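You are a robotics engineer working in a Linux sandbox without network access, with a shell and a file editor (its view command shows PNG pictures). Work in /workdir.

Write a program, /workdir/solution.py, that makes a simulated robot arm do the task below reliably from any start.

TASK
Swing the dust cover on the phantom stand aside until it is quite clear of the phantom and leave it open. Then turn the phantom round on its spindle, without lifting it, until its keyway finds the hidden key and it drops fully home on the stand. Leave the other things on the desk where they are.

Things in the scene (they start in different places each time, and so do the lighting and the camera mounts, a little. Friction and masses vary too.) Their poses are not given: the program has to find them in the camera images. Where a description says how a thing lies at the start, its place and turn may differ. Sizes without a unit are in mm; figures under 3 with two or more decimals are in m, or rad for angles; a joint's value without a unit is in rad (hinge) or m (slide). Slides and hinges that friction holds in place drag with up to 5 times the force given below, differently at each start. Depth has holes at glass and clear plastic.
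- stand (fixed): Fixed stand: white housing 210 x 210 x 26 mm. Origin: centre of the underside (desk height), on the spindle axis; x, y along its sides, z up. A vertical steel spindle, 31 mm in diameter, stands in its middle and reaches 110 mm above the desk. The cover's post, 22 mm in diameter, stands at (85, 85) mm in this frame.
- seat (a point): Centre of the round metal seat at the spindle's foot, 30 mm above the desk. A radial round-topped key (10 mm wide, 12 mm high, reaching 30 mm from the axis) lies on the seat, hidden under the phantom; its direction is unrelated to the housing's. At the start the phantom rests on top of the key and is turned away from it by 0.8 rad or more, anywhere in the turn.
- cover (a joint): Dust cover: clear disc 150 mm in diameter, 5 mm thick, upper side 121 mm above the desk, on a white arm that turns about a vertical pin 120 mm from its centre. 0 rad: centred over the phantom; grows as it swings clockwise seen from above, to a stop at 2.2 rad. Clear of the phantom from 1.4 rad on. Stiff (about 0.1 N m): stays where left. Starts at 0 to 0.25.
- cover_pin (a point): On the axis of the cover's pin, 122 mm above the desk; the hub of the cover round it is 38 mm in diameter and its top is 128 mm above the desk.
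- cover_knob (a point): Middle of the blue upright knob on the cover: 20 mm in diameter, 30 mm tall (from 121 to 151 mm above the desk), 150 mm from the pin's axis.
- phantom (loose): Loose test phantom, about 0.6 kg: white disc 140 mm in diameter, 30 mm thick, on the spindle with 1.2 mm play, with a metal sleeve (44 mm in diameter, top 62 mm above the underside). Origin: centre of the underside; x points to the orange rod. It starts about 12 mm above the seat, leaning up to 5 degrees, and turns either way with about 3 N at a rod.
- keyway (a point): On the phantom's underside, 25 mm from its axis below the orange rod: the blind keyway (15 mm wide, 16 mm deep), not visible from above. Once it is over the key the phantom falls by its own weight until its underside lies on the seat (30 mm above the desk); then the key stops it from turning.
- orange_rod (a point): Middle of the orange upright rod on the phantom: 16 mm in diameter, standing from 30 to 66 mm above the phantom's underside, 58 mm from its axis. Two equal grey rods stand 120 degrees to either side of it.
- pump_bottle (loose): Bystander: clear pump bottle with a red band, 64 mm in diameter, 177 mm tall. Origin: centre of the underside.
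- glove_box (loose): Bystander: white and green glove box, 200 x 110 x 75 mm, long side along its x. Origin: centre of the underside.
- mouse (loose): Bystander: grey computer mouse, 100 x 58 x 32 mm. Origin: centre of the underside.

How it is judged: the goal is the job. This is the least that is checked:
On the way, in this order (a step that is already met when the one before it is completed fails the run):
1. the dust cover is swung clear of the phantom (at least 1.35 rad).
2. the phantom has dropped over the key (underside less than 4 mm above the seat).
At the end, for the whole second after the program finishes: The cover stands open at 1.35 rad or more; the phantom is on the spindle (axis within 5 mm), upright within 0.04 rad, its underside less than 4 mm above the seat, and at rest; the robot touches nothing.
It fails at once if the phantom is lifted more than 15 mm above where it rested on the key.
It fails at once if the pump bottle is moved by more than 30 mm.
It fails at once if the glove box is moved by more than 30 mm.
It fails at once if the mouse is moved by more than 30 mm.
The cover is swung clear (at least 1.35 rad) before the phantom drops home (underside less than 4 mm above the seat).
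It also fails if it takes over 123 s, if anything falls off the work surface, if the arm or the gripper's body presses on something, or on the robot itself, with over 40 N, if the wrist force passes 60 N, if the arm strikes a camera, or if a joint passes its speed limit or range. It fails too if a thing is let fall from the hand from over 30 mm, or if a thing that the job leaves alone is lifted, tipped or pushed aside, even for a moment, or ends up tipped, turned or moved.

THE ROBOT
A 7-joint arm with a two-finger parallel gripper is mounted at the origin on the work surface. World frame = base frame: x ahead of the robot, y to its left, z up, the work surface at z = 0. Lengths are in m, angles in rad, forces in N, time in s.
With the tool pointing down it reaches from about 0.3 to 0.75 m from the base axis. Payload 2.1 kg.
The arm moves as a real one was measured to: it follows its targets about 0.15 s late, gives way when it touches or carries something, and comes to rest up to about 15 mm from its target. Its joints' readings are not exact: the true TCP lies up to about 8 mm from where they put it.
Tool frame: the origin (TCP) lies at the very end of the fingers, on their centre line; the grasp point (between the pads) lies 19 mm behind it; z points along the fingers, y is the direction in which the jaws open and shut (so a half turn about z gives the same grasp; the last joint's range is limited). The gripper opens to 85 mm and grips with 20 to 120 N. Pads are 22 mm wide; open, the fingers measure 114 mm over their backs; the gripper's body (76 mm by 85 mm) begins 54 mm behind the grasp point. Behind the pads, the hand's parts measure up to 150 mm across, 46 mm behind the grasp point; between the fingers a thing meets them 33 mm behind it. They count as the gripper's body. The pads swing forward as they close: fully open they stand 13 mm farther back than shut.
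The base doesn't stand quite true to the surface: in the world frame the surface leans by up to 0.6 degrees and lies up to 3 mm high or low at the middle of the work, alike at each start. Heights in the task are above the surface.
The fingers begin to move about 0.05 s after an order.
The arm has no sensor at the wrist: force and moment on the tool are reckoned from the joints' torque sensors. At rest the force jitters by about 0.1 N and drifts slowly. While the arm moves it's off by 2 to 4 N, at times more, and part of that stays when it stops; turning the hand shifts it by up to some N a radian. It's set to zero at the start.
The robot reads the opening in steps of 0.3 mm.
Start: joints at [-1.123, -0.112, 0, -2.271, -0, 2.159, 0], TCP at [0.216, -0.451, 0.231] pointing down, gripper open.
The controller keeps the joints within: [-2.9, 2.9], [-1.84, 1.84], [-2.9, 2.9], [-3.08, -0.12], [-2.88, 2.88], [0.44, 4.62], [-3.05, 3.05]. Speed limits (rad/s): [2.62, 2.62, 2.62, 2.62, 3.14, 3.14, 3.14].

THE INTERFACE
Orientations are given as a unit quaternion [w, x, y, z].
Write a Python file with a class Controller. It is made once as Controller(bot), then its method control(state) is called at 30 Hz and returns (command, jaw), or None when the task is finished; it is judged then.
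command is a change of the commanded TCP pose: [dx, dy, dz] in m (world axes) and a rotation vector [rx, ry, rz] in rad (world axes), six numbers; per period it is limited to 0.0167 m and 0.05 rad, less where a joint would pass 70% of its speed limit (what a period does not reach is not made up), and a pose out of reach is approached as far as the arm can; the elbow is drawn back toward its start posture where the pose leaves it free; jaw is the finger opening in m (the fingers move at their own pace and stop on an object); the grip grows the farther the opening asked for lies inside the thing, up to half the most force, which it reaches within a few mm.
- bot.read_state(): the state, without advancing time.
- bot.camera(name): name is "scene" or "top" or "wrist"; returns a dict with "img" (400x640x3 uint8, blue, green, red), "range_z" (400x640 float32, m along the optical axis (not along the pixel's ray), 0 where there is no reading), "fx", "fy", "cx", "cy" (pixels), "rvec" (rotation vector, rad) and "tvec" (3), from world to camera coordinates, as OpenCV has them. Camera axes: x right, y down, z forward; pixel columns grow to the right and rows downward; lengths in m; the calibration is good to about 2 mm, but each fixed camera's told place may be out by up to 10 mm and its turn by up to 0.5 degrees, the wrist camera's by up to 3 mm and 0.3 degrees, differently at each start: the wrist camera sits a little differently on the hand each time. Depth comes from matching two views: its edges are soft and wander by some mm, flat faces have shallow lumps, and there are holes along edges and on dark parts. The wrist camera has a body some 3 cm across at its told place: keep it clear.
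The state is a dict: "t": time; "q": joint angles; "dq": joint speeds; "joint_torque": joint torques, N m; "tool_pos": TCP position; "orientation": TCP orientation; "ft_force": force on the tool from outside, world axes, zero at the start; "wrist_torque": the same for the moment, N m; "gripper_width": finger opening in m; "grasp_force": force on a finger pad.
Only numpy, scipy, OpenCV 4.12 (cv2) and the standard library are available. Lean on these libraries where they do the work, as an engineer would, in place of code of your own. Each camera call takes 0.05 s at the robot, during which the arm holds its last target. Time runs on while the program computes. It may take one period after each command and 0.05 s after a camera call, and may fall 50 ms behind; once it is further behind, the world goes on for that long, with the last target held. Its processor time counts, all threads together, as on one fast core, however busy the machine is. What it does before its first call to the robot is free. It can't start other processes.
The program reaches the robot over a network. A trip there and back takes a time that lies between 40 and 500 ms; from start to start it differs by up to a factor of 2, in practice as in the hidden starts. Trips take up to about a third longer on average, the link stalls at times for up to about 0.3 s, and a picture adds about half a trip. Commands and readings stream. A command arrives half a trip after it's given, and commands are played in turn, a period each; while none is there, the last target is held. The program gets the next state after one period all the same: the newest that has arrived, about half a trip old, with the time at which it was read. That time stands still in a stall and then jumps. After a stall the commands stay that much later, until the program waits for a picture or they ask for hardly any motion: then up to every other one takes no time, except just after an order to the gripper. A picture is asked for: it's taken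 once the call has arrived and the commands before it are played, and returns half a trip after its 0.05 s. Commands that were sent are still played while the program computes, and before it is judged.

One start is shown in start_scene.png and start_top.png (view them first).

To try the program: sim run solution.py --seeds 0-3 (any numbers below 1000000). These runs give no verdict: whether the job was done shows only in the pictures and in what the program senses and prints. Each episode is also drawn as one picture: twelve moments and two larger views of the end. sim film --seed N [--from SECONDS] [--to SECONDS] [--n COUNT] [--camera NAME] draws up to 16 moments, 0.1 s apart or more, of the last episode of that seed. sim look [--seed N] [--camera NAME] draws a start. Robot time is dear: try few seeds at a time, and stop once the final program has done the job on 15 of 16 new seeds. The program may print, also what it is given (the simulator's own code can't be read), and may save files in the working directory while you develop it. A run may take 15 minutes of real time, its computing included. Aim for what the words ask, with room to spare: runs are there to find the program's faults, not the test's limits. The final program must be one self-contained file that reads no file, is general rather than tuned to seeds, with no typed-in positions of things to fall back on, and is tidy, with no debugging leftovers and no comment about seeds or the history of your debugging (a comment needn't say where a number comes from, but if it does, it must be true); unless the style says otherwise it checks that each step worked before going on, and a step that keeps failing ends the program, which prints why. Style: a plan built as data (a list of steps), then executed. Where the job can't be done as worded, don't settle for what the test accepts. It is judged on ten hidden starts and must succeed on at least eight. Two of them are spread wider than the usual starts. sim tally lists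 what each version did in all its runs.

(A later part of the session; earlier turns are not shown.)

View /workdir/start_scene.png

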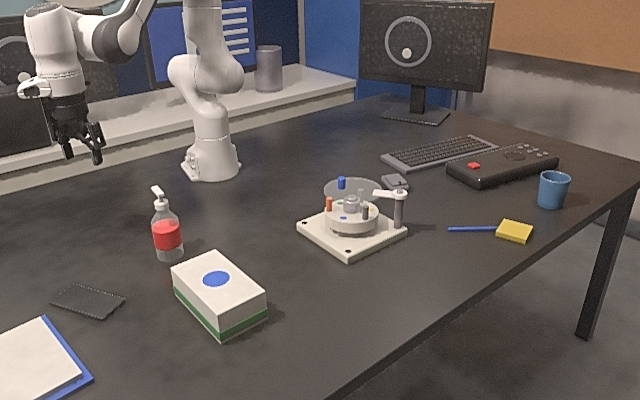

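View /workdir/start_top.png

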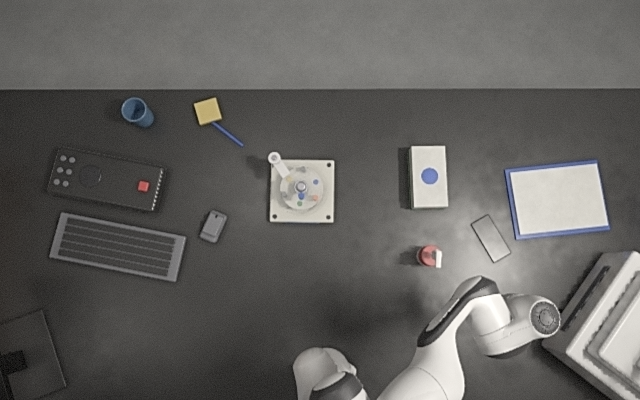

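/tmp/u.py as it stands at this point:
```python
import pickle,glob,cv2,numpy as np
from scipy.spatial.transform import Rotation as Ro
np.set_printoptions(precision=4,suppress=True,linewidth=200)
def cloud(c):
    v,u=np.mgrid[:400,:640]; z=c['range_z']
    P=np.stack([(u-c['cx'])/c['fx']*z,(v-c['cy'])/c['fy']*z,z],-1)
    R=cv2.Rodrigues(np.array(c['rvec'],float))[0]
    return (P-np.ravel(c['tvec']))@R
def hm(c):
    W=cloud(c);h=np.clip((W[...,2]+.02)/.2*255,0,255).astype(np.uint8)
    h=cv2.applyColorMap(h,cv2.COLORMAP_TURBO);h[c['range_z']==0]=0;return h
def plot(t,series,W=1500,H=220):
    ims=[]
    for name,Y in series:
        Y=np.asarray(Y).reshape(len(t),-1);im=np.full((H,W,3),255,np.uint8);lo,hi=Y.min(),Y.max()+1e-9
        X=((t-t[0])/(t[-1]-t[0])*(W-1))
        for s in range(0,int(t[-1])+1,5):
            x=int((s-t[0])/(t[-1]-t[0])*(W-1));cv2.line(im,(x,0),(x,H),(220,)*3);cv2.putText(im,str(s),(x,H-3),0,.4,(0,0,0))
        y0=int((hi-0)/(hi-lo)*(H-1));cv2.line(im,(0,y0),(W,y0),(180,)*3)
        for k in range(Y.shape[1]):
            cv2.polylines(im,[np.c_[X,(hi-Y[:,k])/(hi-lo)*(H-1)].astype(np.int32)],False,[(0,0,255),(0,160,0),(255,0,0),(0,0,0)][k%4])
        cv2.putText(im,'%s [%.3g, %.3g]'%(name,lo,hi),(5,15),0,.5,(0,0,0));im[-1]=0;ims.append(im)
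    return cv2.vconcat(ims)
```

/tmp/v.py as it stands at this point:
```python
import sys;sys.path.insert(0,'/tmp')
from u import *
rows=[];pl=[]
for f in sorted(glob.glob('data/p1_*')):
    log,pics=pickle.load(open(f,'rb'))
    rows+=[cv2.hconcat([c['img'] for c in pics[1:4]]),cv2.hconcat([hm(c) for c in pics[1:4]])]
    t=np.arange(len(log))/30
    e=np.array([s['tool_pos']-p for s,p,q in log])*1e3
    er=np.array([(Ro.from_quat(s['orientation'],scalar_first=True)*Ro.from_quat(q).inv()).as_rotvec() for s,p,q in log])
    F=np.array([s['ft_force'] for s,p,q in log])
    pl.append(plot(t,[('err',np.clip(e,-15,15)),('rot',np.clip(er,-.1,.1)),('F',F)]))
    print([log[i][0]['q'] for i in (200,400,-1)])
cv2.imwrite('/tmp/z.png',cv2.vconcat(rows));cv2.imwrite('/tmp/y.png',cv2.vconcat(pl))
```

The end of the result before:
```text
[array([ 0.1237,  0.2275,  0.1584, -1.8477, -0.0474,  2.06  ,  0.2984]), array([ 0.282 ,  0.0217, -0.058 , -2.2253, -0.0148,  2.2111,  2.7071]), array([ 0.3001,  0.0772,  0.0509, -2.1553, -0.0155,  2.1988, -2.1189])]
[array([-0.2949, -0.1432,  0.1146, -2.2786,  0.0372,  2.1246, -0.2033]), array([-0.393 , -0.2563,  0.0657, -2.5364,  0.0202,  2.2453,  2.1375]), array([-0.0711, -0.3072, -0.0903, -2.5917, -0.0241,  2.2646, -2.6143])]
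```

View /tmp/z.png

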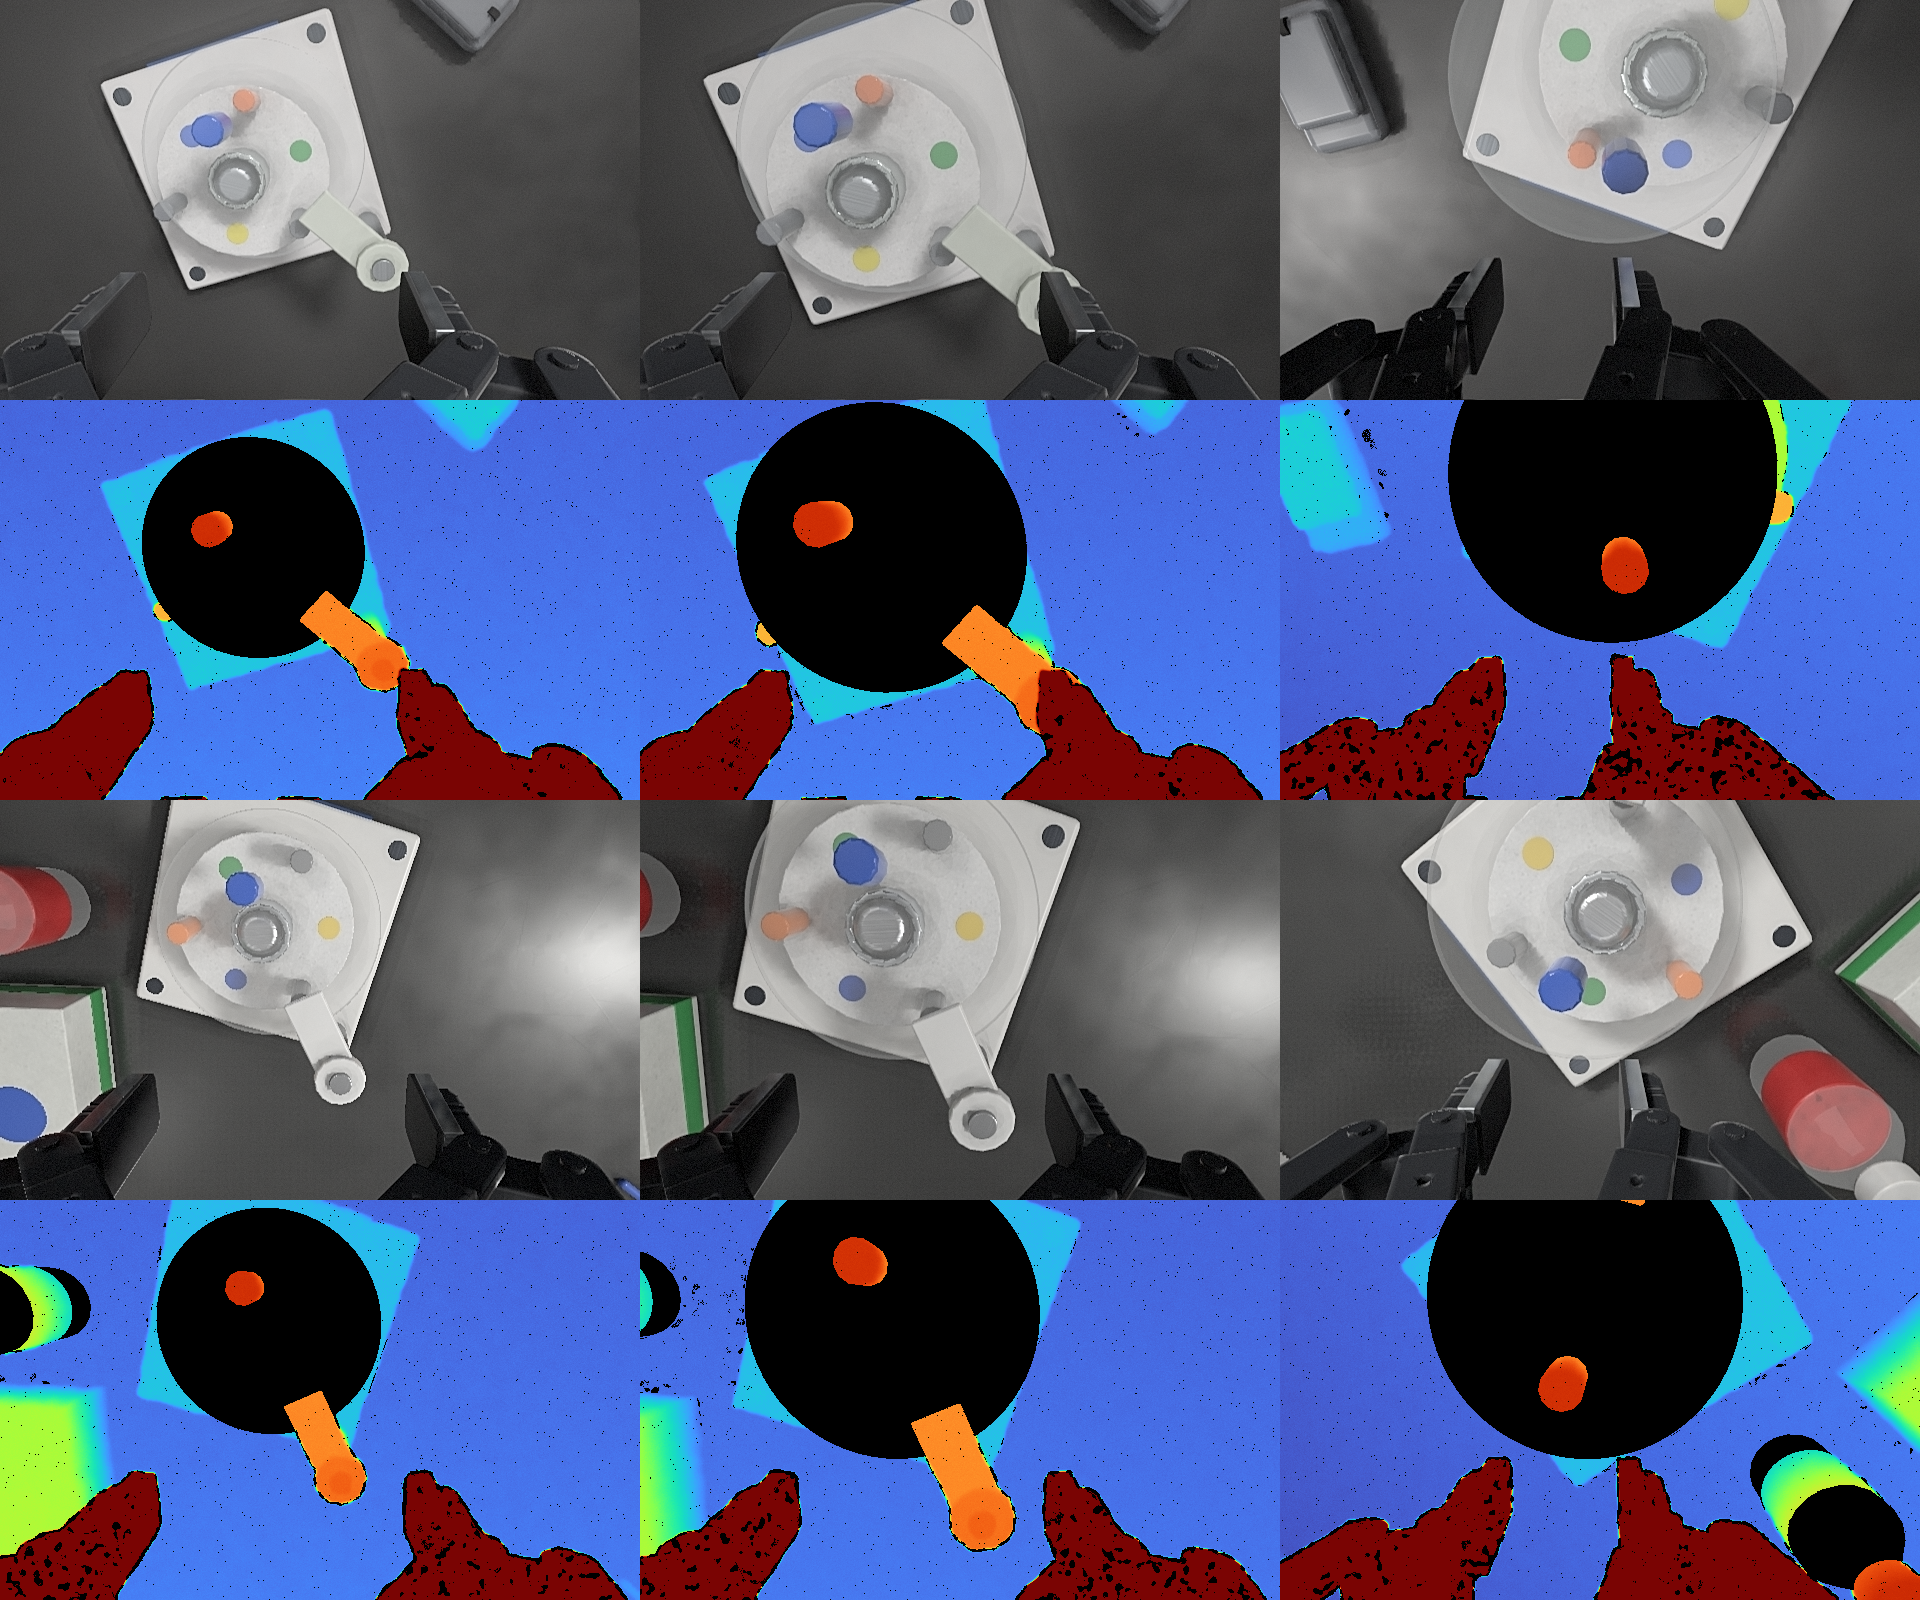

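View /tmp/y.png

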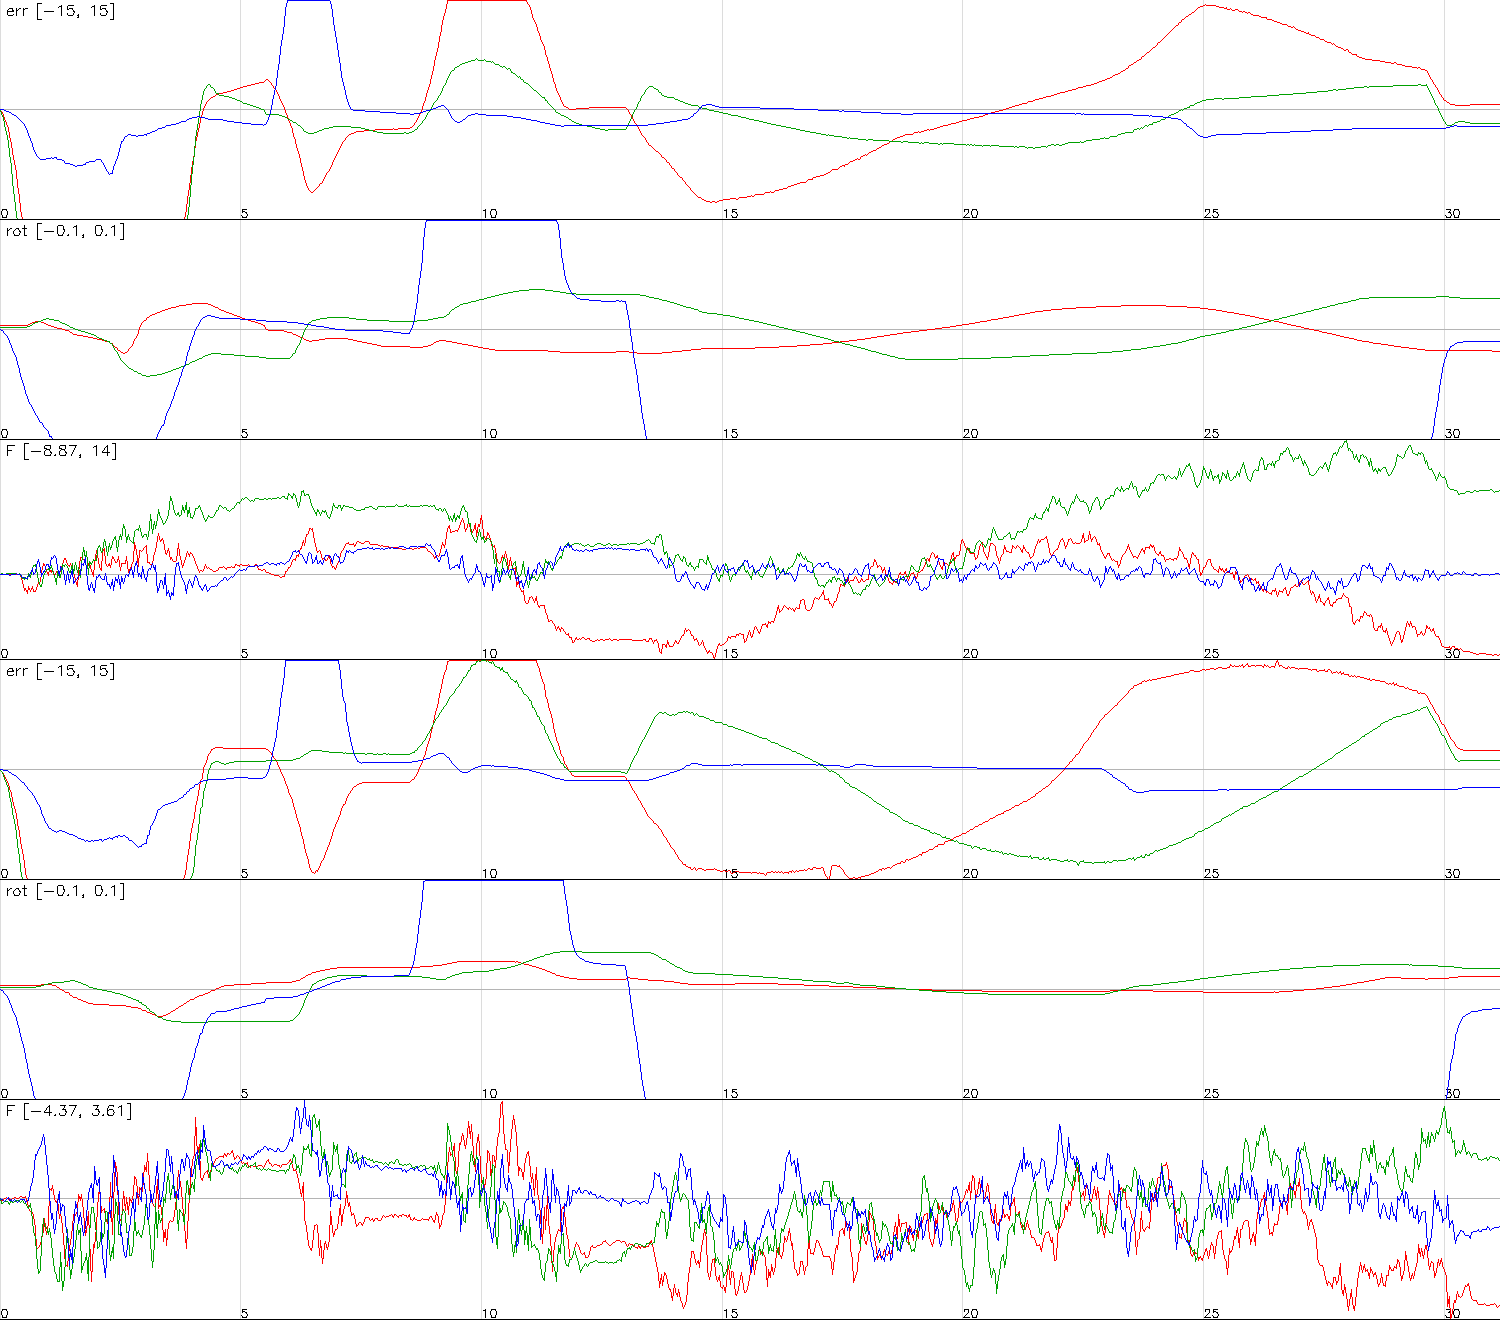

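```bash
cd /workdir; cat > /tmp/v.py <<'E'
import sys;sys.path.insert(0,'/tmp')
from u import *
pl=[]
for f in sorted(glob.glob('data/p1_*')):
    log,pics=pickle.load(open(f,'rb'))
    t=np.arange(len(log))/30
    R=Ro.from_quat([s['orientation'] for s,p,q in log],scalar_first=True).as_matrix()
    F=np.array([s['ft_force'] for s,p,q in log])
    A=(R-R[0])[:,:,:2]
    for n in (250,400,len(t)):
        b=np.linalg.lstsq(A[:n].reshape(-1,2),F[:n].ravel(),rcond=None)[0];print(n,b)
    res=F-A@b; rt=np.einsum('nij,ni->nj',R,res)
    P=np.array([s['tool_pos'] for s,p,q in log]);p=np.array([p for s,p,q in log])
    C=p[-1,:2]-.058*np.array([np.cos(2.49),np.sin(2.49)])
    r=np.linalg.norm(P[:,:2]-C,axis=1)*1e3-58
    pl.append(plot(t,[('res tool',rt),('rad',np.clip(r,-10,10))]))
    ts=np.array([s['t'] for s,p,q in log]);print(np.diff(ts).max(),(np.diff(ts)==0).sum(),ts[-1]-t[-1])
    for c in pics[1:]:
        W=cloud(c);z=W[...,2][c['range_z']>0]
        h,e=np.histogram(z,np.arange(-.02,.16,.001))
        print([(round(e[i]*1e3+.5,1),h[i]) for i in range(1,len(h)-1) if h[i]>=h[i-1] and h[i]>h[i+1] and h[i]>120].__repr__().replace('np.float64','').replace('np.int64',''))
cv2.imwrite('/tmp/y.png',cv2.vconcat(pl))
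c=pics[1];W=cloud(c);h=np.clip((W[...,2]-.112)/.025*255,0,255).astype(np.uint8)
h=cv2.applyColorMap(h,cv2.COLORMAP_TURBO);h[c['range_z']==0]=0
cv2.imwrite('/tmp/z.png',cv2.resize(cv2.hconcat([h[180:320,260:400],c['img'][180:320,260:400]]),None,fx=5,fy=5,interpolation=0))
E
python3 /tmp/v.py; for s in 6 7 8 9 10 11 12 13 14 15 16 17; do sim look --seed $s --camera top; done >/tmp/l.txt; python3 -c "
import cv2
L=[cv2.imread(l.split()[-1])[60:330,100:520] for l in open('/tmp/l.txt')]
cv2.imwrite('/tmp/x.png',cv2.vconcat([cv2.hconcat(L[i:i+4]) for i in (0,4,8)]))"
```

View /tmp/y.png

View /tmp/z.png

View /tmp/x.png

```text
250 [ 6.4275 -2.1477]
400 [ 6.2676 -1.0852]
935 [ 6.2953 -0.1491]
0.3584000000000014 0 1.2083666666666701
[((5.5), (22428)), ((24.5), (373)), ((31.5), (2070)), ((34.5), (1721)), ((129.5), (1242)), ((135.5), (563)), ((139.5), (177)), ((156.5), (369))]
[((5.5), (22104)), ((17.5), (186)), ((20.5), (196)), ((24.5), (262)), ((30.5), (1566)), ((33.5), (1565)), ((129.5), (1909)), ((135.5), (401)), ((156.5), (792))]
[((5.5), (21308)), ((14.5), (184)), ((18.5), (262)), ((25.5), (930)), ((34.5), (2153)), ((36.5), (2522)), ((82.5), (348)), ((116.5), (195)), ((157.5), (859))]
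[((3.5), (22973)), ((7.5), (13089)), ((13.5), (139)), ((15.5), (126)), ((17.5), (127)), ((20.5), (144)), ((26.5), (577)), ((31.5), (635)), ((36.5), (927)), ((130.5), (3314)), ((136.5), (1231)), ((140.5), (142)), ((157.5), (995))]
250 [ 0.8073 -0.2807]
400 [ 0.8361 -0.8471]
935 [ 0.8558 -0.7235]
0.5500000000000007 7 1.8833666666666673
[((6.5), (23083)), ((19.5), (254)), ((22.5), (209)), ((24.5), (240)), ((30.5), (3458)), ((39.5), (123)), ((43.5), (171)), ((45.5), (174)), ((48.5), (157)), ((50.5), (162)), ((55.5), (152)), ((57.5), (154)), ((59.5), (161)), ((61.5), (162)), ((64.5), (170)), ((69.5), (172)), ((73.5), (179)), ((82.5), (3088)), ((128.5), (1224)), ((134.5), (519)), ((138.5), (175)), ((155.5), (427))]
[((6.5), (25800)), ((15.5), (212)), ((18.5), (214)), ((20.5), (206)), ((22.5), (203)), ((29.5), (1975)), ((36.5), (156)), ((38.5), (161)), ((41.5), (212)), ((43.5), (211)), ((46.5), (206)), ((48.5), (179)), ((54.5), (146)), ((56.5), (147)), ((59.5), (142)), ((61.5), (141)), ((64.5), (138)), ((67.5), (138)), ((70.5), (139)), ((72.5), (151)), ((74.5), (150)), ((82.5), (158)), ((127.5), (2349)), ((134.5), (968)), ((138.5), (312)), ((155.5), (688))]
[((2.5), (19384)), ((8.5), (13452)), ((17.5), (217)), ((20.5), (193)), ((25.5), (220)), ((33.5), (3095)), ((39.5), (150)), ((44.5), (186)), ((48.5), (179)), ((52.5), (178)), ((56.5), (164)), ((58.5), (181)), ((60.5), (173)), ((63.5), (169)), ((67.5), (162)), ((69.5), (164)), ((72.5), (157)), ((75.5), (160)), ((78.5), (163)), ((83.5), (389)), ((91.5), (161)), ((143.5), (132)), ((148.5), (127)), ((155.5), (876))]
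[((4.5), (29068)), ((31.5), (1377)), ((128.5), (3285)), ((134.5), (520)), ((156.5), (892))]
```

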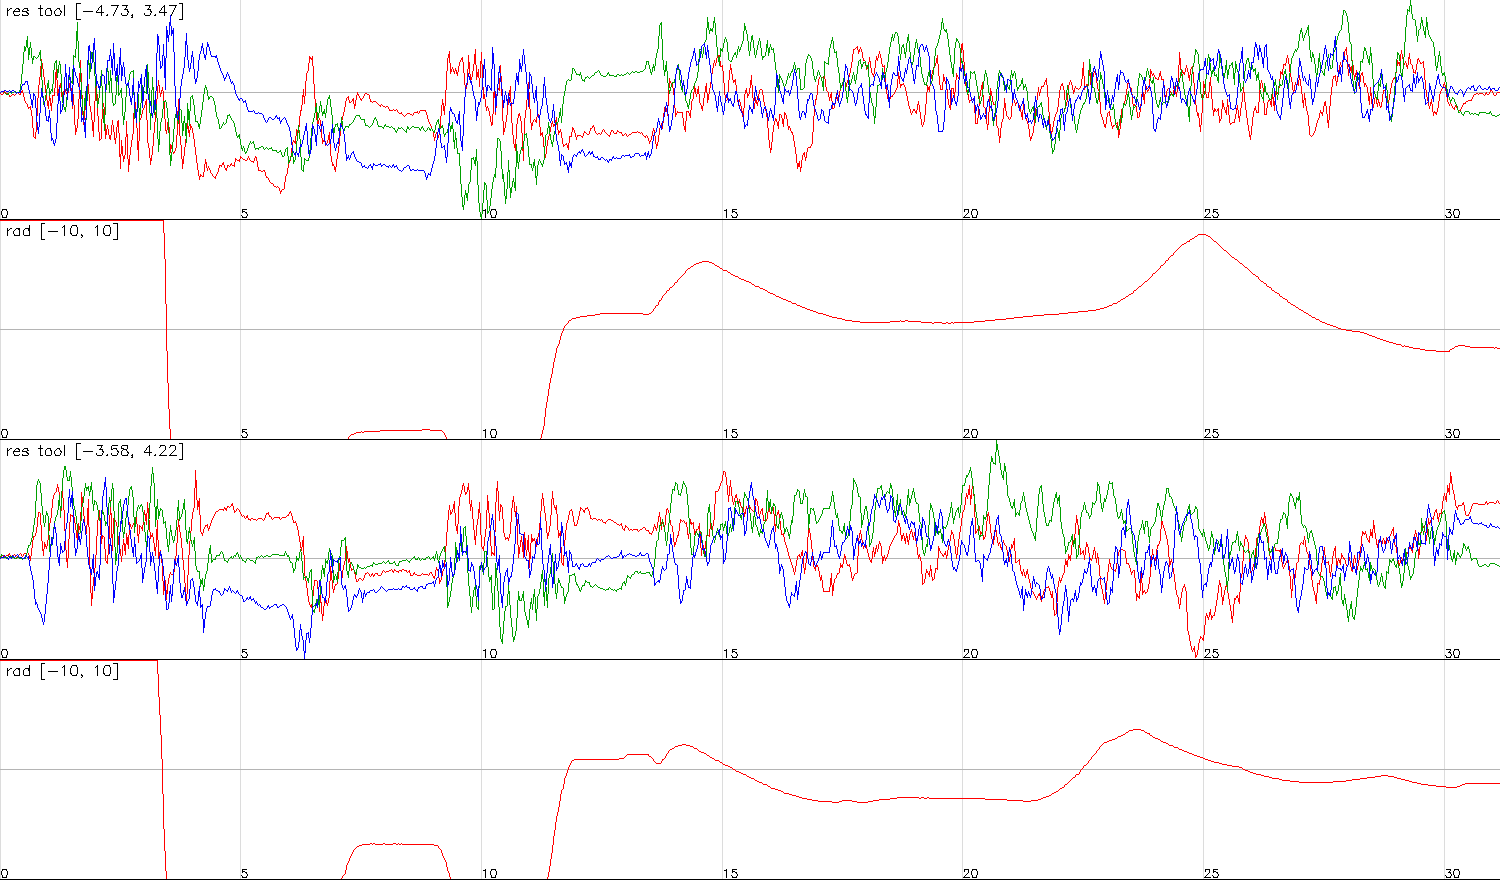

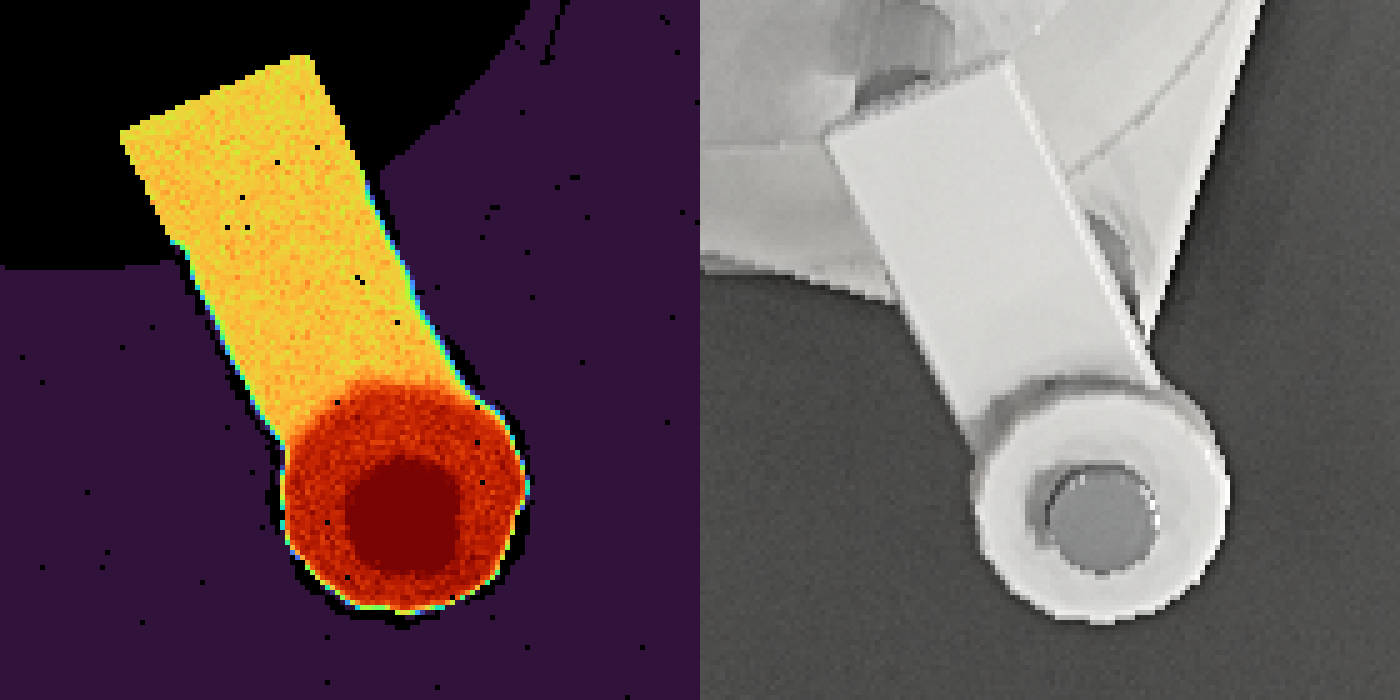

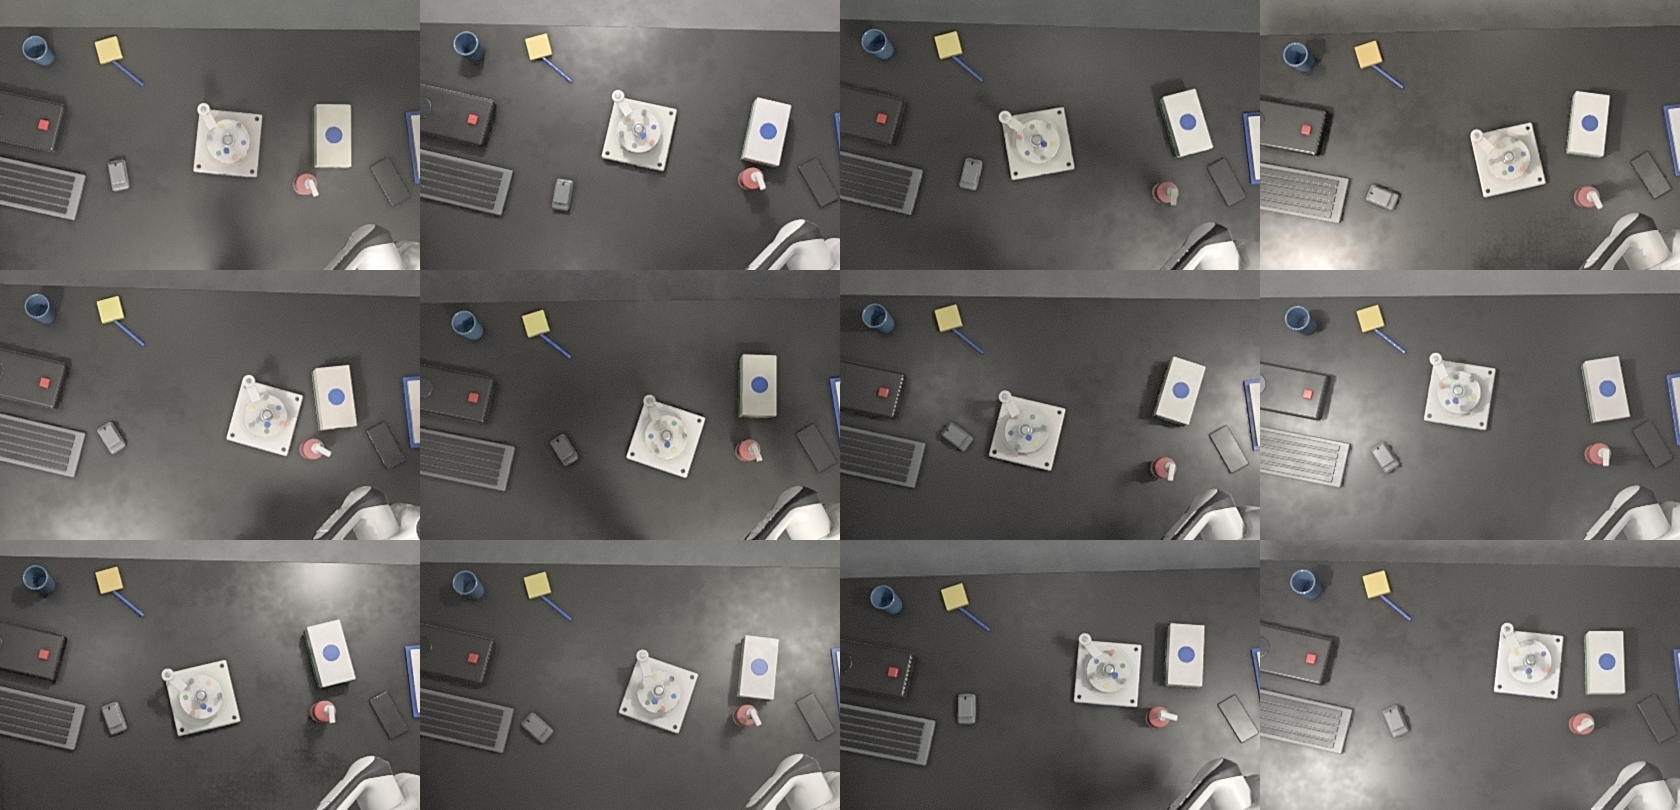

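```bash
cd /workdir; cat > solution.py <<'E'
"""Swing the dust cover aside, then turn the phantom until it drops over the hidden key.

Nothing is clamped. The knob, and later one rod of the phantom, stands loosely between the
pads while the hand goes round the pivot, so the phantom is always free to fall. The key is
felt as a rise in force; the drop itself is confirmed with the wrist camera.
"""
from collections import namedtuple

import cv2
import numpy as np
from scipy.optimize import least_squares
from scipy.spatial.transform import Rotation

# Sizes of the things (m); heights are above the desk.
HOUSING_TOP = 0.026
SPINDLE_TOP = 0.110
COVER_TOP = 0.121
COVER_RADIUS = 0.075
COVER_ARM = 0.120            # pin to the cover's centre, and pin to the spindle
HUB_TOP = 0.128
HUB_RADIUS = 0.019
KNOB_TOP = 0.151
KNOB_ARM = 0.150
HOME_TOP = 0.060             # the phantom's upper face when it lies on the seat
ROD_CIRCLE = 0.058

# Heights of the TCP (m).
OVERVIEW_HEIGHT = 0.27
ABOVE_KNOB = 0.19
AT_KNOB = 0.131
ABOVE_ROD = 0.16
AT_ROD = 0.085

# Finger openings (m): wide to enter and leave, narrow to lead a thing with some play.
JAW_WIDE = 0.056
JAW_KNOB = 0.028
JAW_ROD = 0.026

# Motion.
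DT = 1 / 30
TRAVEL_SPEED = 0.20          # m/s, mean
TRAVEL_TURN = 0.9            # rad/s, mean
ENTRY_SPEED = 0.035          # m/s, mean
COVER_RATE = 0.35            # rad/s
PHANTOM_RATE = 0.24          # rad/s
YAW_RANGE = 2.8              # hand's yaw either side of the arm's bearing (rad)
LAG = 0.55                   # s from a command to the reading that shows it
GAIN_P, GAIN_I = 0.35, 1.1   # path correction against the joints' friction
MAX_TRIM = 0.02              # m

# Forces (N) at which a move is broken off.
ENTRY_FORCE = 12.0
COVER_FORCE = 18.0
KEY_FORCES = (10.0, 15.0, 20.0, 25.0)    # raised in turn if the phantom is merely stiff

# Goals and limits.
COVER_GOAL = 1.85            # rad; clear from 1.4, stop at 2.2
COVER_START = 0.1            # rad; assumed until the spindle can be seen
COVER_OPEN = 1.6             # rad; least angle accepted
HOME_GAP = 0.0025            # m
HOME_TILT = 0.03             # rad
ON_KEY_GAP = 0.009           # m; any lower, the keyway has begun to take the key
LOOK_EVERY = 1.2             # rad of turning between pictures
DEADLINE = 114.0             # s

Cover = namedtuple("Cover", "centre knob pin desk")
Phantom = namedtuple("Phantom", "axis desk gap tilt rods")
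Step = namedtuple("Step", "name action check tries")


class StepFailed(Exception):
    """A step did not work; the message says why."""


def require(condition, reason):
    if not condition:
        raise StepFailed(reason)


def unit(angle):
    return np.array([np.cos(angle), np.sin(angle)])


def bearing(vector):
    return np.arctan2(vector[1], vector[0])


def wrap(angle, about=0.0):
    return (angle - about + np.pi) % (2 * np.pi) - np.pi + about


def limit(vector, length):
    return vector * min(1.0, length / max(np.linalg.norm(vector), 1e-12))


# ---------------------------------------------------------------- perception

class View:
    """A camera picture with a world point for each pixel (NaN where depth is missing)."""

    def __init__(self, shot):
        depth = shot["range_z"]
        rotation = cv2.Rodrigues(np.asarray(shot["rvec"], float))[0]
        v, u = np.indices(depth.shape)
        self.origin = -rotation.T @ np.ravel(shot["tvec"])
        self.rays = np.dstack([(u - shot["cx"]) / shot["fx"], (v - shot["cy"]) / shot["fy"],
                               np.ones(depth.shape)]) @ rotation
        self.holes = depth <= 0
        points = self.origin + self.rays * np.where(self.holes, np.nan, depth)[..., None]
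        self.xy, self.z = points[..., :2], points[..., 2]
        hue, saturation, self.brightness = cv2.split(cv2.cvtColor(shot["img"], cv2.COLOR_BGR2HSV))
        self.blue = (hue > 95) & (hue < 135) & (saturation > 70)

    def distance(self, xy):
        return np.hypot(self.xy[..., 0] - xy[0], self.xy[..., 1] - xy[1])

    def project(self, mask, height):
        """Where the rays of the masked pixels meet a level plane."""
        rays = self.rays[mask]
        return self.origin[:2] + rays[:, :2] * (height - self.origin[2]) / rays[:, 2:]

    def top_face(self, mask):
        """Centre and height of the upper face of an upright cylinder."""
        upper = mask & (self.z > np.percentile(self.z[mask], 75) - 0.004)
        return self.xy[upper].mean(axis=0), np.median(self.z[upper])

    def plane(self, mask, about):
        """Robust plane through the masked points: height at `about`, and slope."""
        xy, z = self.xy[mask] - about, self.z[mask]
        thin = slice(None, None, len(z) // 1500 + 1)
        terms, z = np.c_[np.ones(len(z)), xy][thin], z[thin]
        fit = least_squares(lambda p: terms @ p - z, [np.median(z), 0.0, 0.0], lambda p: terms,
                            loss="cauchy", f_scale=0.001).x
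        return fit[0], fit[1:]


def between(values, low, high):
    return (values > low) & (values < high)


def blobs(mask, least_width=3):
    """Connected parts of a mask, largest first, without specks and thin edge lines."""
    kernel = np.ones((least_width, least_width), np.uint8)
    opened = cv2.morphologyEx(mask.astype(np.uint8), cv2.MORPH_OPEN, kernel)
    _, labels, stats, _ = cv2.connectedComponentsWithStats(opened)
    order = 1 + np.argsort(-stats[1:, cv2.CC_STAT_AREA])
    return [labels == label for label in order[:8]]


def largest_blob(mask, name):
    parts = blobs(mask)
    require(parts, f"the {name} is not in view")
    return parts[0]


def find_disc(view):
    """Centre of the clear cover: a round hole in the depth, over the white stand."""
    for hole in blobs(view.holes, least_width=9):
        centre, radius = cv2.minEnclosingCircle(view.project(hole, COVER_TOP).astype(np.float32))
        bright = np.median(view.brightness[hole]) > np.median(view.brightness)
        if bright and abs(radius - COVER_RADIUS) < 0.012:
            return np.array(centre)
    raise StepFailed("the cover is not in view")


def find_knob(view, near, within):
    high = between(view.z, COVER_TOP - 0.005, KNOB_TOP + 0.025)
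    return view.top_face(largest_blob(view.blue & high & (view.distance(near) < within), "knob"))


def find_cover(view):
    centre = find_disc(view)
    knob, knob_top = find_knob(view, centre, COVER_RADIUS)
    desk = knob_top - KNOB_TOP
    hub = largest_blob((abs(view.z - desk - HUB_TOP) < 0.018)
                       & (abs(view.distance(centre) - COVER_ARM) < HUB_RADIUS + 0.003)
                       & (abs(view.distance(knob) - KNOB_ARM) < HUB_RADIUS + 0.01), "cover's hub")
    pin = view.xy[hub & (view.z > np.median(view.z[hub]) - 0.002)].mean(axis=0)
    return Cover(centre, knob, pin, desk)


def find_phantom(view, near, desk):
    """Measure the uncovered phantom, whose axis is within about 30 mm of `near`."""
    tall = between(view.z - desk, HOME_TOP + 0.024, SPINDLE_TOP + 0.008)
    sleeves = [part for part in blobs(tall & (view.distance(near) < 0.06))
               if np.ptp(view.xy[part], axis=0).min() > 0.03]
    require(sleeves, "the spindle is not in view")
    core = sleeves[0] & (view.distance(np.median(view.xy[sleeves[0]], axis=0)) < 0.012)
    require(core.any(), "the spindle's top is not in view")
    axis = view.xy[sleeves[0] & (view.z > np.median(view.z[core]) - 0.003)].mean(axis=0)

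    radius = view.distance(axis)
    face = between(radius, 0.03, 0.065) & between(view.z - desk, HOME_TOP - 0.008, HOME_TOP + 0.022)
    housing = between(radius, 0.075, 0.105) & (abs(view.z - desk - HOUSING_TOP) < 0.008)
    require(min(face.sum(), housing.sum()) > 500, "too little of the phantom or stand is in view")
    face_top, face_slope = view.plane(face, axis)
    housing_top, housing_slope = view.plane(housing, axis)
    desk = housing_top - HOUSING_TOP

    rod_mask = between(view.z - face_top, 0.022, 0.044) & (abs(radius - ROD_CIRCLE) < 0.013)
    rods = [view.top_face(part)[0] for part in blobs(rod_mask, least_width=7)[:3]]
    return Phantom(axis, desk, face_top - desk - HOME_TOP,
                   np.linalg.norm(face_slope - housing_slope), rods)


def is_home(phantom):
    return abs(phantom.gap) < HOME_GAP and phantom.tilt < HOME_TILT


# -------------------------------------------------------------------- motion

class Arm:
    """Moves of the downward hand, as generators that yield one command per period."""

    def __init__(self, state):
        self.state = state
        self.sent_position = self.goal = self.position
        self.sent_rotation = self.rotation = Rotation.from_quat(state["orientation"], scalar_first=True)
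        self.start_axes = self.rotation.as_matrix()[:, :2]
        self.yaw = bearing(self.start_axes[:, 0])
        self.jaw = JAW_WIDE
        self.trim = np.zeros(3)
        self.fresh = True
        self.in_free_air = True
        self.force = np.zeros(3)
        self.bias_normal, self.bias_sum = np.eye(2), np.zeros(2)

    @property
    def position(self):
        return np.array(self.state["tool_pos"])

    def update(self, state):
        """Take a reading. The force has an offset that turns with the hand: fit it in free air."""
        self.fresh = state["t"] > self.state["t"]
        self.state = state
        self.rotation = Rotation.from_quat(state["orientation"], scalar_first=True)
        turned = self.rotation.as_matrix()[:, :2] - self.start_axes
        if self.in_free_air:
            self.bias_normal += turned.T @ turned
            self.bias_sum += turned.T @ state["ft_force"]
        force = state["ft_force"] - turned @ np.linalg.solve(self.bias_normal, self.bias_sum)
        self.force += 0.4 * (force - self.force)

    def command(self, goal, yaw, error=np.zeros(3)):
        """One period's command toward a pose, corrected for the measured path error."""
        self.goal, self.yaw = goal, yaw
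        if self.fresh:
            self.trim = limit(self.trim + GAIN_I * DT * error, MAX_TRIM)
        shift = limit(goal + self.trim + GAIN_P * error - self.sent_position, 0.016)
        wanted = Rotation.from_euler("xz", [np.pi, yaw])
        turn = limit((wanted * self.sent_rotation.inv()).as_rotvec(), 0.049)
        self.sent_position = self.sent_position + shift
        self.sent_rotation = Rotation.from_rotvec(turn) * self.sent_rotation
        return np.r_[shift, turn], self.jaw

    def hold(self, seconds):
        for _ in range(round(seconds / DT)):
            yield self.command(self.goal, self.yaw)

    def line(self, goal, yaw, speed):
        """The poses of a smooth straight move, one for each period."""
        start, start_yaw = self.goal, self.yaw
        seconds = max(np.linalg.norm(goal - start) / speed, abs(yaw - start_yaw) / TRAVEL_TURN, 0.5)
        for part in np.linspace(0, 1, int(seconds / DT) + 2)[1:]:
            eased = part * part * (3 - 2 * part)
            yield start + eased * (goal - start), start_yaw + eased * (yaw - start_yaw)

    def travel(self, xy, height, yaw, speed=TRAVEL_SPEED):
        for pose in self.line(np.r_[xy, height], yaw, speed):
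            yield self.command(*pose)

    def settle(self, tolerance=0.002, seconds=2.5):
        for _ in range(round(seconds / DT)):
            error = self.goal - self.position
            if np.linalg.norm(error) < tolerance:
                return
            yield self.command(self.goal, self.yaw, error)
        require(np.linalg.norm(error) < 3 * tolerance, "the arm does not reach its target")

    def descend(self, xy, height):
        """Lower the open fingers to either side of an upright thing."""
        yield from self.travel(xy, self.goal[2], self.yaw)
        yield from self.hold(LAG)
        self.in_free_air = False
        unloaded = self.force[2]
        for goal, yaw in self.line(np.r_[xy, height], self.yaw, ENTRY_SPEED):
            require(self.force[2] - unloaded < ENTRY_FORCE, "the fingers landed on something")
            yield self.command(goal, yaw, np.r_[xy - self.position[:2], 0.0])
        yield from self.hold(LAG)
        require(self.force[2] - unloaded < ENTRY_FORCE, "the fingers landed on something")
        yield from self.settle()

    def rise(self, height):
        """Open the fingers and draw them straight up."""
        self.jaw = JAW_WIDE
        if self.goal[2] < height:
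            yield from self.hold(0.3)
            yield from self.travel(self.goal[:2], height, self.yaw, speed=0.08)
            yield from self.hold(0.2)
        self.in_free_air = True

    def arc(self, centre, radius, turn, rate, most_force=np.inf):
        """Go round `centre`, turning the hand along; False if stopped by the force."""
        start, start_yaw, height = bearing(self.goal[:2] - centre), self.yaw, self.goal[2]
        for swept in np.linspace(0, turn, int(abs(turn) / rate / DT) + 2)[1:]:
            offset = self.position[:2] - centre
            outward = unit(bearing(offset))
            ahead = np.sign(turn) * unit(bearing(offset) + np.pi / 2)
            if -self.force[:2] @ ahead > most_force or np.linalg.norm(self.force) > most_force + 15:
                return False
            error = np.r_[radius * outward - offset, height - self.position[2]]
            yield self.command(np.r_[centre + radius * unit(start + swept), height],
                               start_yaw + swept, error)
        return True

    def back_off(self, centre, radius):
        """Take the load off: open the fingers and bring the target back to where the hand is."""
        self.jaw = JAW_WIDE
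        lead = wrap(bearing(self.position[:2] - centre) - bearing(self.sent_position[:2] - centre))
        yield from self.arc(centre, radius, lead, rate=1.2)
        yield from self.hold(0.3)


# ------------------------------------------------------------------- the job

class Job:
    """The actions and checks that the plan is made of, and what they have found out."""

    def __init__(self, bot, arm):
        self.bot, self.arm = bot, arm
        self.cover = None
        self.cover_angle = COVER_START
        self.knob = None
        self.phantom = None
        self.stiffness_level = 0

    def look(self, camera="wrist"):
        yield from self.arm.hold(0.35)
        return View(self.bot.camera(camera))

    def look_over(self, xy):
        """A wrist picture from high up, with `xy` in the part that the fingers do not hide."""
        yield from self.arm.travel(xy + [0.03, -0.014], OVERVIEW_HEIGHT, 0.0)
        return (yield from self.look())

    def lift_clear(self):
        yield from self.arm.rise(ABOVE_KNOB)

    def find_stand(self):
        self.cover = find_cover((yield from self.look("top")))

    def check_stand(self):
        require(0.25 < np.linalg.norm(self.cover.centre) < 0.8, "the stand is out of reach")

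    def survey_cover(self):
        self.cover = find_cover((yield from self.look_over((2 * self.cover.centre + self.cover.pin) / 3)))
        self.knob = self.cover.knob

    def check_survey(self):
        arm_length = np.linalg.norm(self.knob - self.cover.pin)
        require(abs(arm_length - KNOB_ARM) < 0.006, f"knob and pin seem {arm_length:.3f} m apart")

    def swing_cover(self):
        arm, cover = self.arm, self.cover
        turn = self.cover_angle - COVER_GOAL
        facing_pin = wrap(bearing(cover.pin - self.knob), about=bearing(cover.pin) - turn / 2)
        yield from arm.travel(self.knob, cover.desk + ABOVE_KNOB, facing_pin)
        self.knob, knob_top = find_knob((yield from self.look()), self.knob, 0.04)
        yield from arm.descend(self.knob, knob_top - KNOB_TOP + AT_KNOB)
        arm.jaw = JAW_KNOB
        radius = np.linalg.norm(self.knob - cover.pin)
        if not (yield from arm.arc(cover.pin, radius, turn, COVER_RATE, COVER_FORCE)):
            yield from arm.back_off(cover.pin, radius)
        yield from arm.hold(0.4)
        yield from self.lift_clear()
        yield from self.inspect()

    def inspect(self):
        """Measure the cover's angle and the phantom in one picture."""
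        cover = self.cover
        arm_bearing = bearing(cover.centre - cover.pin)
        axis = self.phantom.axis if self.phantom else cover.pin + COVER_ARM * unit(arm_bearing + COVER_START)
        open_knob = cover.pin + KNOB_ARM * unit(bearing(axis - cover.pin) - COVER_GOAL)
        view = yield from self.look_over(0.6 * axis + 0.4 * open_knob)
        self.knob, _ = find_knob(view, cover.pin, KNOB_ARM + 0.02)
        swung = wrap(bearing(cover.knob - cover.pin) - bearing(self.knob - cover.pin))
        self.cover_angle = COVER_START + swung
        require(swung > 1.0, f"the cover has only swung {swung:.2f} rad")
        self.phantom = find_phantom(view, axis, cover.desk)
        self.cover_angle = wrap(bearing(self.phantom.axis - cover.pin) - arm_bearing) + swung

    def check_cover(self):
        require(self.cover_angle > COVER_OPEN, f"the cover stands at only {self.cover_angle:.2f} rad")

    def look_at_phantom(self):
        self.phantom = find_phantom((yield from self.look()), self.phantom.axis, self.phantom.desk)

    def rod_angle(self, after):
        """Bearing of the first rod anticlockwise from `after`; the rods are a third of a turn apart."""
        require(self.phantom.rods, "no rod is in view")
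        triple = sum(unit(3 * bearing(rod - self.phantom.axis)) for rod in self.phantom.rods)
        return after + (bearing(triple) / 3 - after) % (2 * np.pi / 3)

    def turn_phantom(self):
        """Lead one rod round, as far as the wrist turns or until the phantom drops."""
        arm = self.arm
        if is_home(self.phantom):
            return
        middle = bearing(self.phantom.axis)
        angle = self.rod_angle(after=middle - YAW_RANGE)
        yield from arm.travel(self.phantom.axis + ROD_CIRCLE * unit(angle), self.phantom.desk + ABOVE_ROD, angle)
        yield from self.look_at_phantom()
        angle = self.rod_angle(after=angle - np.pi / 3)
        axis = self.phantom.axis
        yield from arm.descend(axis + ROD_CIRCLE * unit(angle), self.phantom.desk + AT_ROD)
        while not is_home(self.phantom) and arm.yaw < middle + YAW_RANGE - 0.01:
            arm.jaw = JAW_ROD
            turn = min(LOOK_EVERY, middle + YAW_RANGE - arm.yaw)
            free = yield from arm.arc(axis, ROD_CIRCLE, turn, PHANTOM_RATE, KEY_FORCES[self.stiffness_level])
            if not free:
                yield from arm.back_off(axis, ROD_CIRCLE)
            yield from self.look_at_phantom()
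            if not free and not is_home(self.phantom):
                yield from self.free_phantom(axis)
        yield from arm.rise(self.phantom.desk + ABOVE_ROD)
        yield from self.look_at_phantom()

    def free_phantom(self, axis):
        """It resists without being home: rock it back if it hangs on the key, else push harder."""
        if self.phantom.gap < ON_KEY_GAP:
            self.arm.jaw = JAW_ROD
            yield from self.arm.arc(axis, ROD_CIRCLE, -0.45, PHANTOM_RATE, KEY_FORCES[0])
            yield from self.arm.back_off(axis, ROD_CIRCLE)
            yield from self.look_at_phantom()
        else:
            require(self.stiffness_level + 1 < len(KEY_FORCES), "the phantom does not turn")
            self.stiffness_level += 1

    def check_phantom(self):
        require(is_home(self.phantom), f"the phantom is {self.phantom.gap * 1000:.1f} mm above the seat "
                                       f"and leans {self.phantom.tilt:.3f} rad")

    def withdraw(self):
        yield from self.lift_clear()
        yield from self.inspect()

    def check_all(self):
        self.check_cover()
        self.check_phantom()


PLAN = [
    Step("find the stand", Job.find_stand, Job.check_stand, tries=3),
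    Step("survey the cover", Job.survey_cover, Job.check_survey, tries=3),
    Step("swing the cover open", Job.swing_cover, Job.check_cover, tries=3),
    Step("turn the phantom home", Job.turn_phantom, Job.check_phantom, tries=5),
    Step("withdraw and inspect", Job.withdraw, Job.check_all, tries=2),
]


def execute(plan, job):
    """Run each step until its check passes; end the program when one keeps failing."""
    for step in plan:
        for attempt in range(1, step.tries + 1):
            try:
                yield from step.action(job)
                step.check(job)
                break
            except StepFailed as reason:
                print(f"{step.name}, try {attempt} of {step.tries}: {reason}")
                yield from job.lift_clear()
        else:
            print(f"Giving up: could not {step.name}.")
            return
    print(f"Done: cover open at {job.cover_angle:.2f} rad, phantom {job.phantom.gap * 1000:.1f} mm "
          f"above the seat, leaning {job.phantom.tilt:.3f} rad.")


class Controller:
    def __init__(self, bot):
        self.job = Job(bot, Arm(bot.read_state()))
        self.commands = execute(PLAN, self.job)
        self.out_of_time = False

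    def control(self, state):
        self.job.arm.update(state)
        if state["t"] > DEADLINE and not self.out_of_time:
            print("Giving up: out of time.")
            self.out_of_time = True
            self.commands = self.job.lift_clear()
        return next(self.commands, None)
E
cat > dev.py <<'E'
import sys, pickle, importlib.util, numpy as np
sp=importlib.util.spec_from_file_location('sol','/workdir/solution.py');S=importlib.util.module_from_spec(sp);sp.loader.exec_module(S)
np.set_printoptions(precision=4,suppress=True,linewidth=200)
class Bot:
    def __init__(s,b): s.b=b;s.pics=[]
    def read_state(s): return s.b.read_state()
    def camera(s,n):
        c=s.b.camera(n);s.pics.append(c);return c
class Controller:
    def __init__(s,bot):
        s.bot=Bot(bot);s.c=S.Controller(s.bot);s.log=[];s.ph=None;s.cv=None
    def control(s,st):
        try: r=s.c.control(st)
        except Exception:
            import traceback;traceback.print_exc(file=sys.stdout);r=None
        j=s.c.job;a=j.arm
        s.log.append(dict(st,goal=a.goal,yaw=a.yaw,trim=a.trim,force=a.force.copy(),jaw=a.jaw,sent=a.sent_position,npic=len(s.bot.pics)))
        if j.cover is not s.cv: s.cv=j.cover;print('%.1f'%st['t'],*j.cover)
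        if j.phantom is not s.ph:
            p=s.ph=j.phantom;print('%.1f yaw %.2f axis %s desk %.1f gap %.1f tilt %.3f'%(st['t'],a.yaw,p.axis,p.desk*1e3,p.gap*1e3,p.tilt),'rods',' '.join('%.2f/%.0f'%(S.bearing(q-p.axis),1e3*np.linalg.norm(q-p.axis)) for q in p.rods))
        if r is None:
            k=int(s.bot.pics[0]['img'].sum()%100000);print('log',k)
            pickle.dump((s.log,s.bot.pics),open('/workdir/data/r_%d.pkl'%k,'wb'))
        return r
E
cat > /tmp/v.py <<'E'
import sys,time;sys.path[:0]=['/tmp','/workdir']
from u import *
import solution as S
for f in sorted(glob.glob('data/p0_*')):
    d=pickle.load(open(f,'rb'));t=time.time();c=S.find_cover(S.View(d['top']));print(f,*c,np.linalg.norm(c.knob-c.pin),np.linalg.norm(c.centre-c.pin),time.time()-t)
for f in sorted(glob.glob('data/p1_*')):
    log,pics=pickle.load(open(f,'rb'))
    for p in pics:
        try: c=S.find_cover(S.View(p));print(f,*c,np.linalg.norm(c.knob-c.pin),np.linalg.norm(c.centre-c.pin),S.wrap(S.bearing(c.knob-c.pin)-S.bearing(c.centre-c.pin)))
        except S.StepFailed as e: print(e)
print(Ro.from_euler("xz",[np.pi,.5]).as_matrix())
E
python3 /tmp/v.py
```

```text
data/p0_0_344.pkl [0.5546 0.1519] [0.5331 0.1289] [0.6269 0.2387] 0.0031725968679477135 0.14445488495265152 0.11298719027467378 0.03172039985656738
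Traceback (most recent call last):
  File "/tmp/v.py", line 5, in <module>
    d=pickle.load(open(f,'rb'));t=time.time();c=S.find_cover(S.View(d['top']));print(f,*c,np.linalg.norm(c.knob-c.pin),np.linalg.norm(c.centre-c.pin),time.time()-t)
                                                ~~~~~~~~~~~~^^^^^^^^^^^^^^^^^^
  File "/workdir/solution.py", line 173, in find_cover
    knob, knob_top = find_knob(view, centre, COVER_RADIUS)
                     ~~~~~~~~~^^^^^^^^^^^^^^^^^^^^^^^^^^^^
  File "/workdir/solution.py", line 168, in find_knob
    return view.top_face(largest_blob(view.blue & high & (view.distance(near) < within), "knob"))
                         ~~~~~~~~~~~~^^^^^^^^^^^^^^^^^^^^^^^^^^^^^^^^^^^^^^^^^^^^^^^^^^^^^^^^^^^
  File "/workdir/solution.py", line 152, in largest_blob
    require(parts, f"the {name} is not in view")
    ~~~~~~~^^^^^^^^^^^^^^^^^^^^^^^^^^^^^^^^^^^^^
  File "/workdir/solution.py", line 77, in require
    raise StepFailed(reason)
solution.StepFailed: the knob is not in view
```

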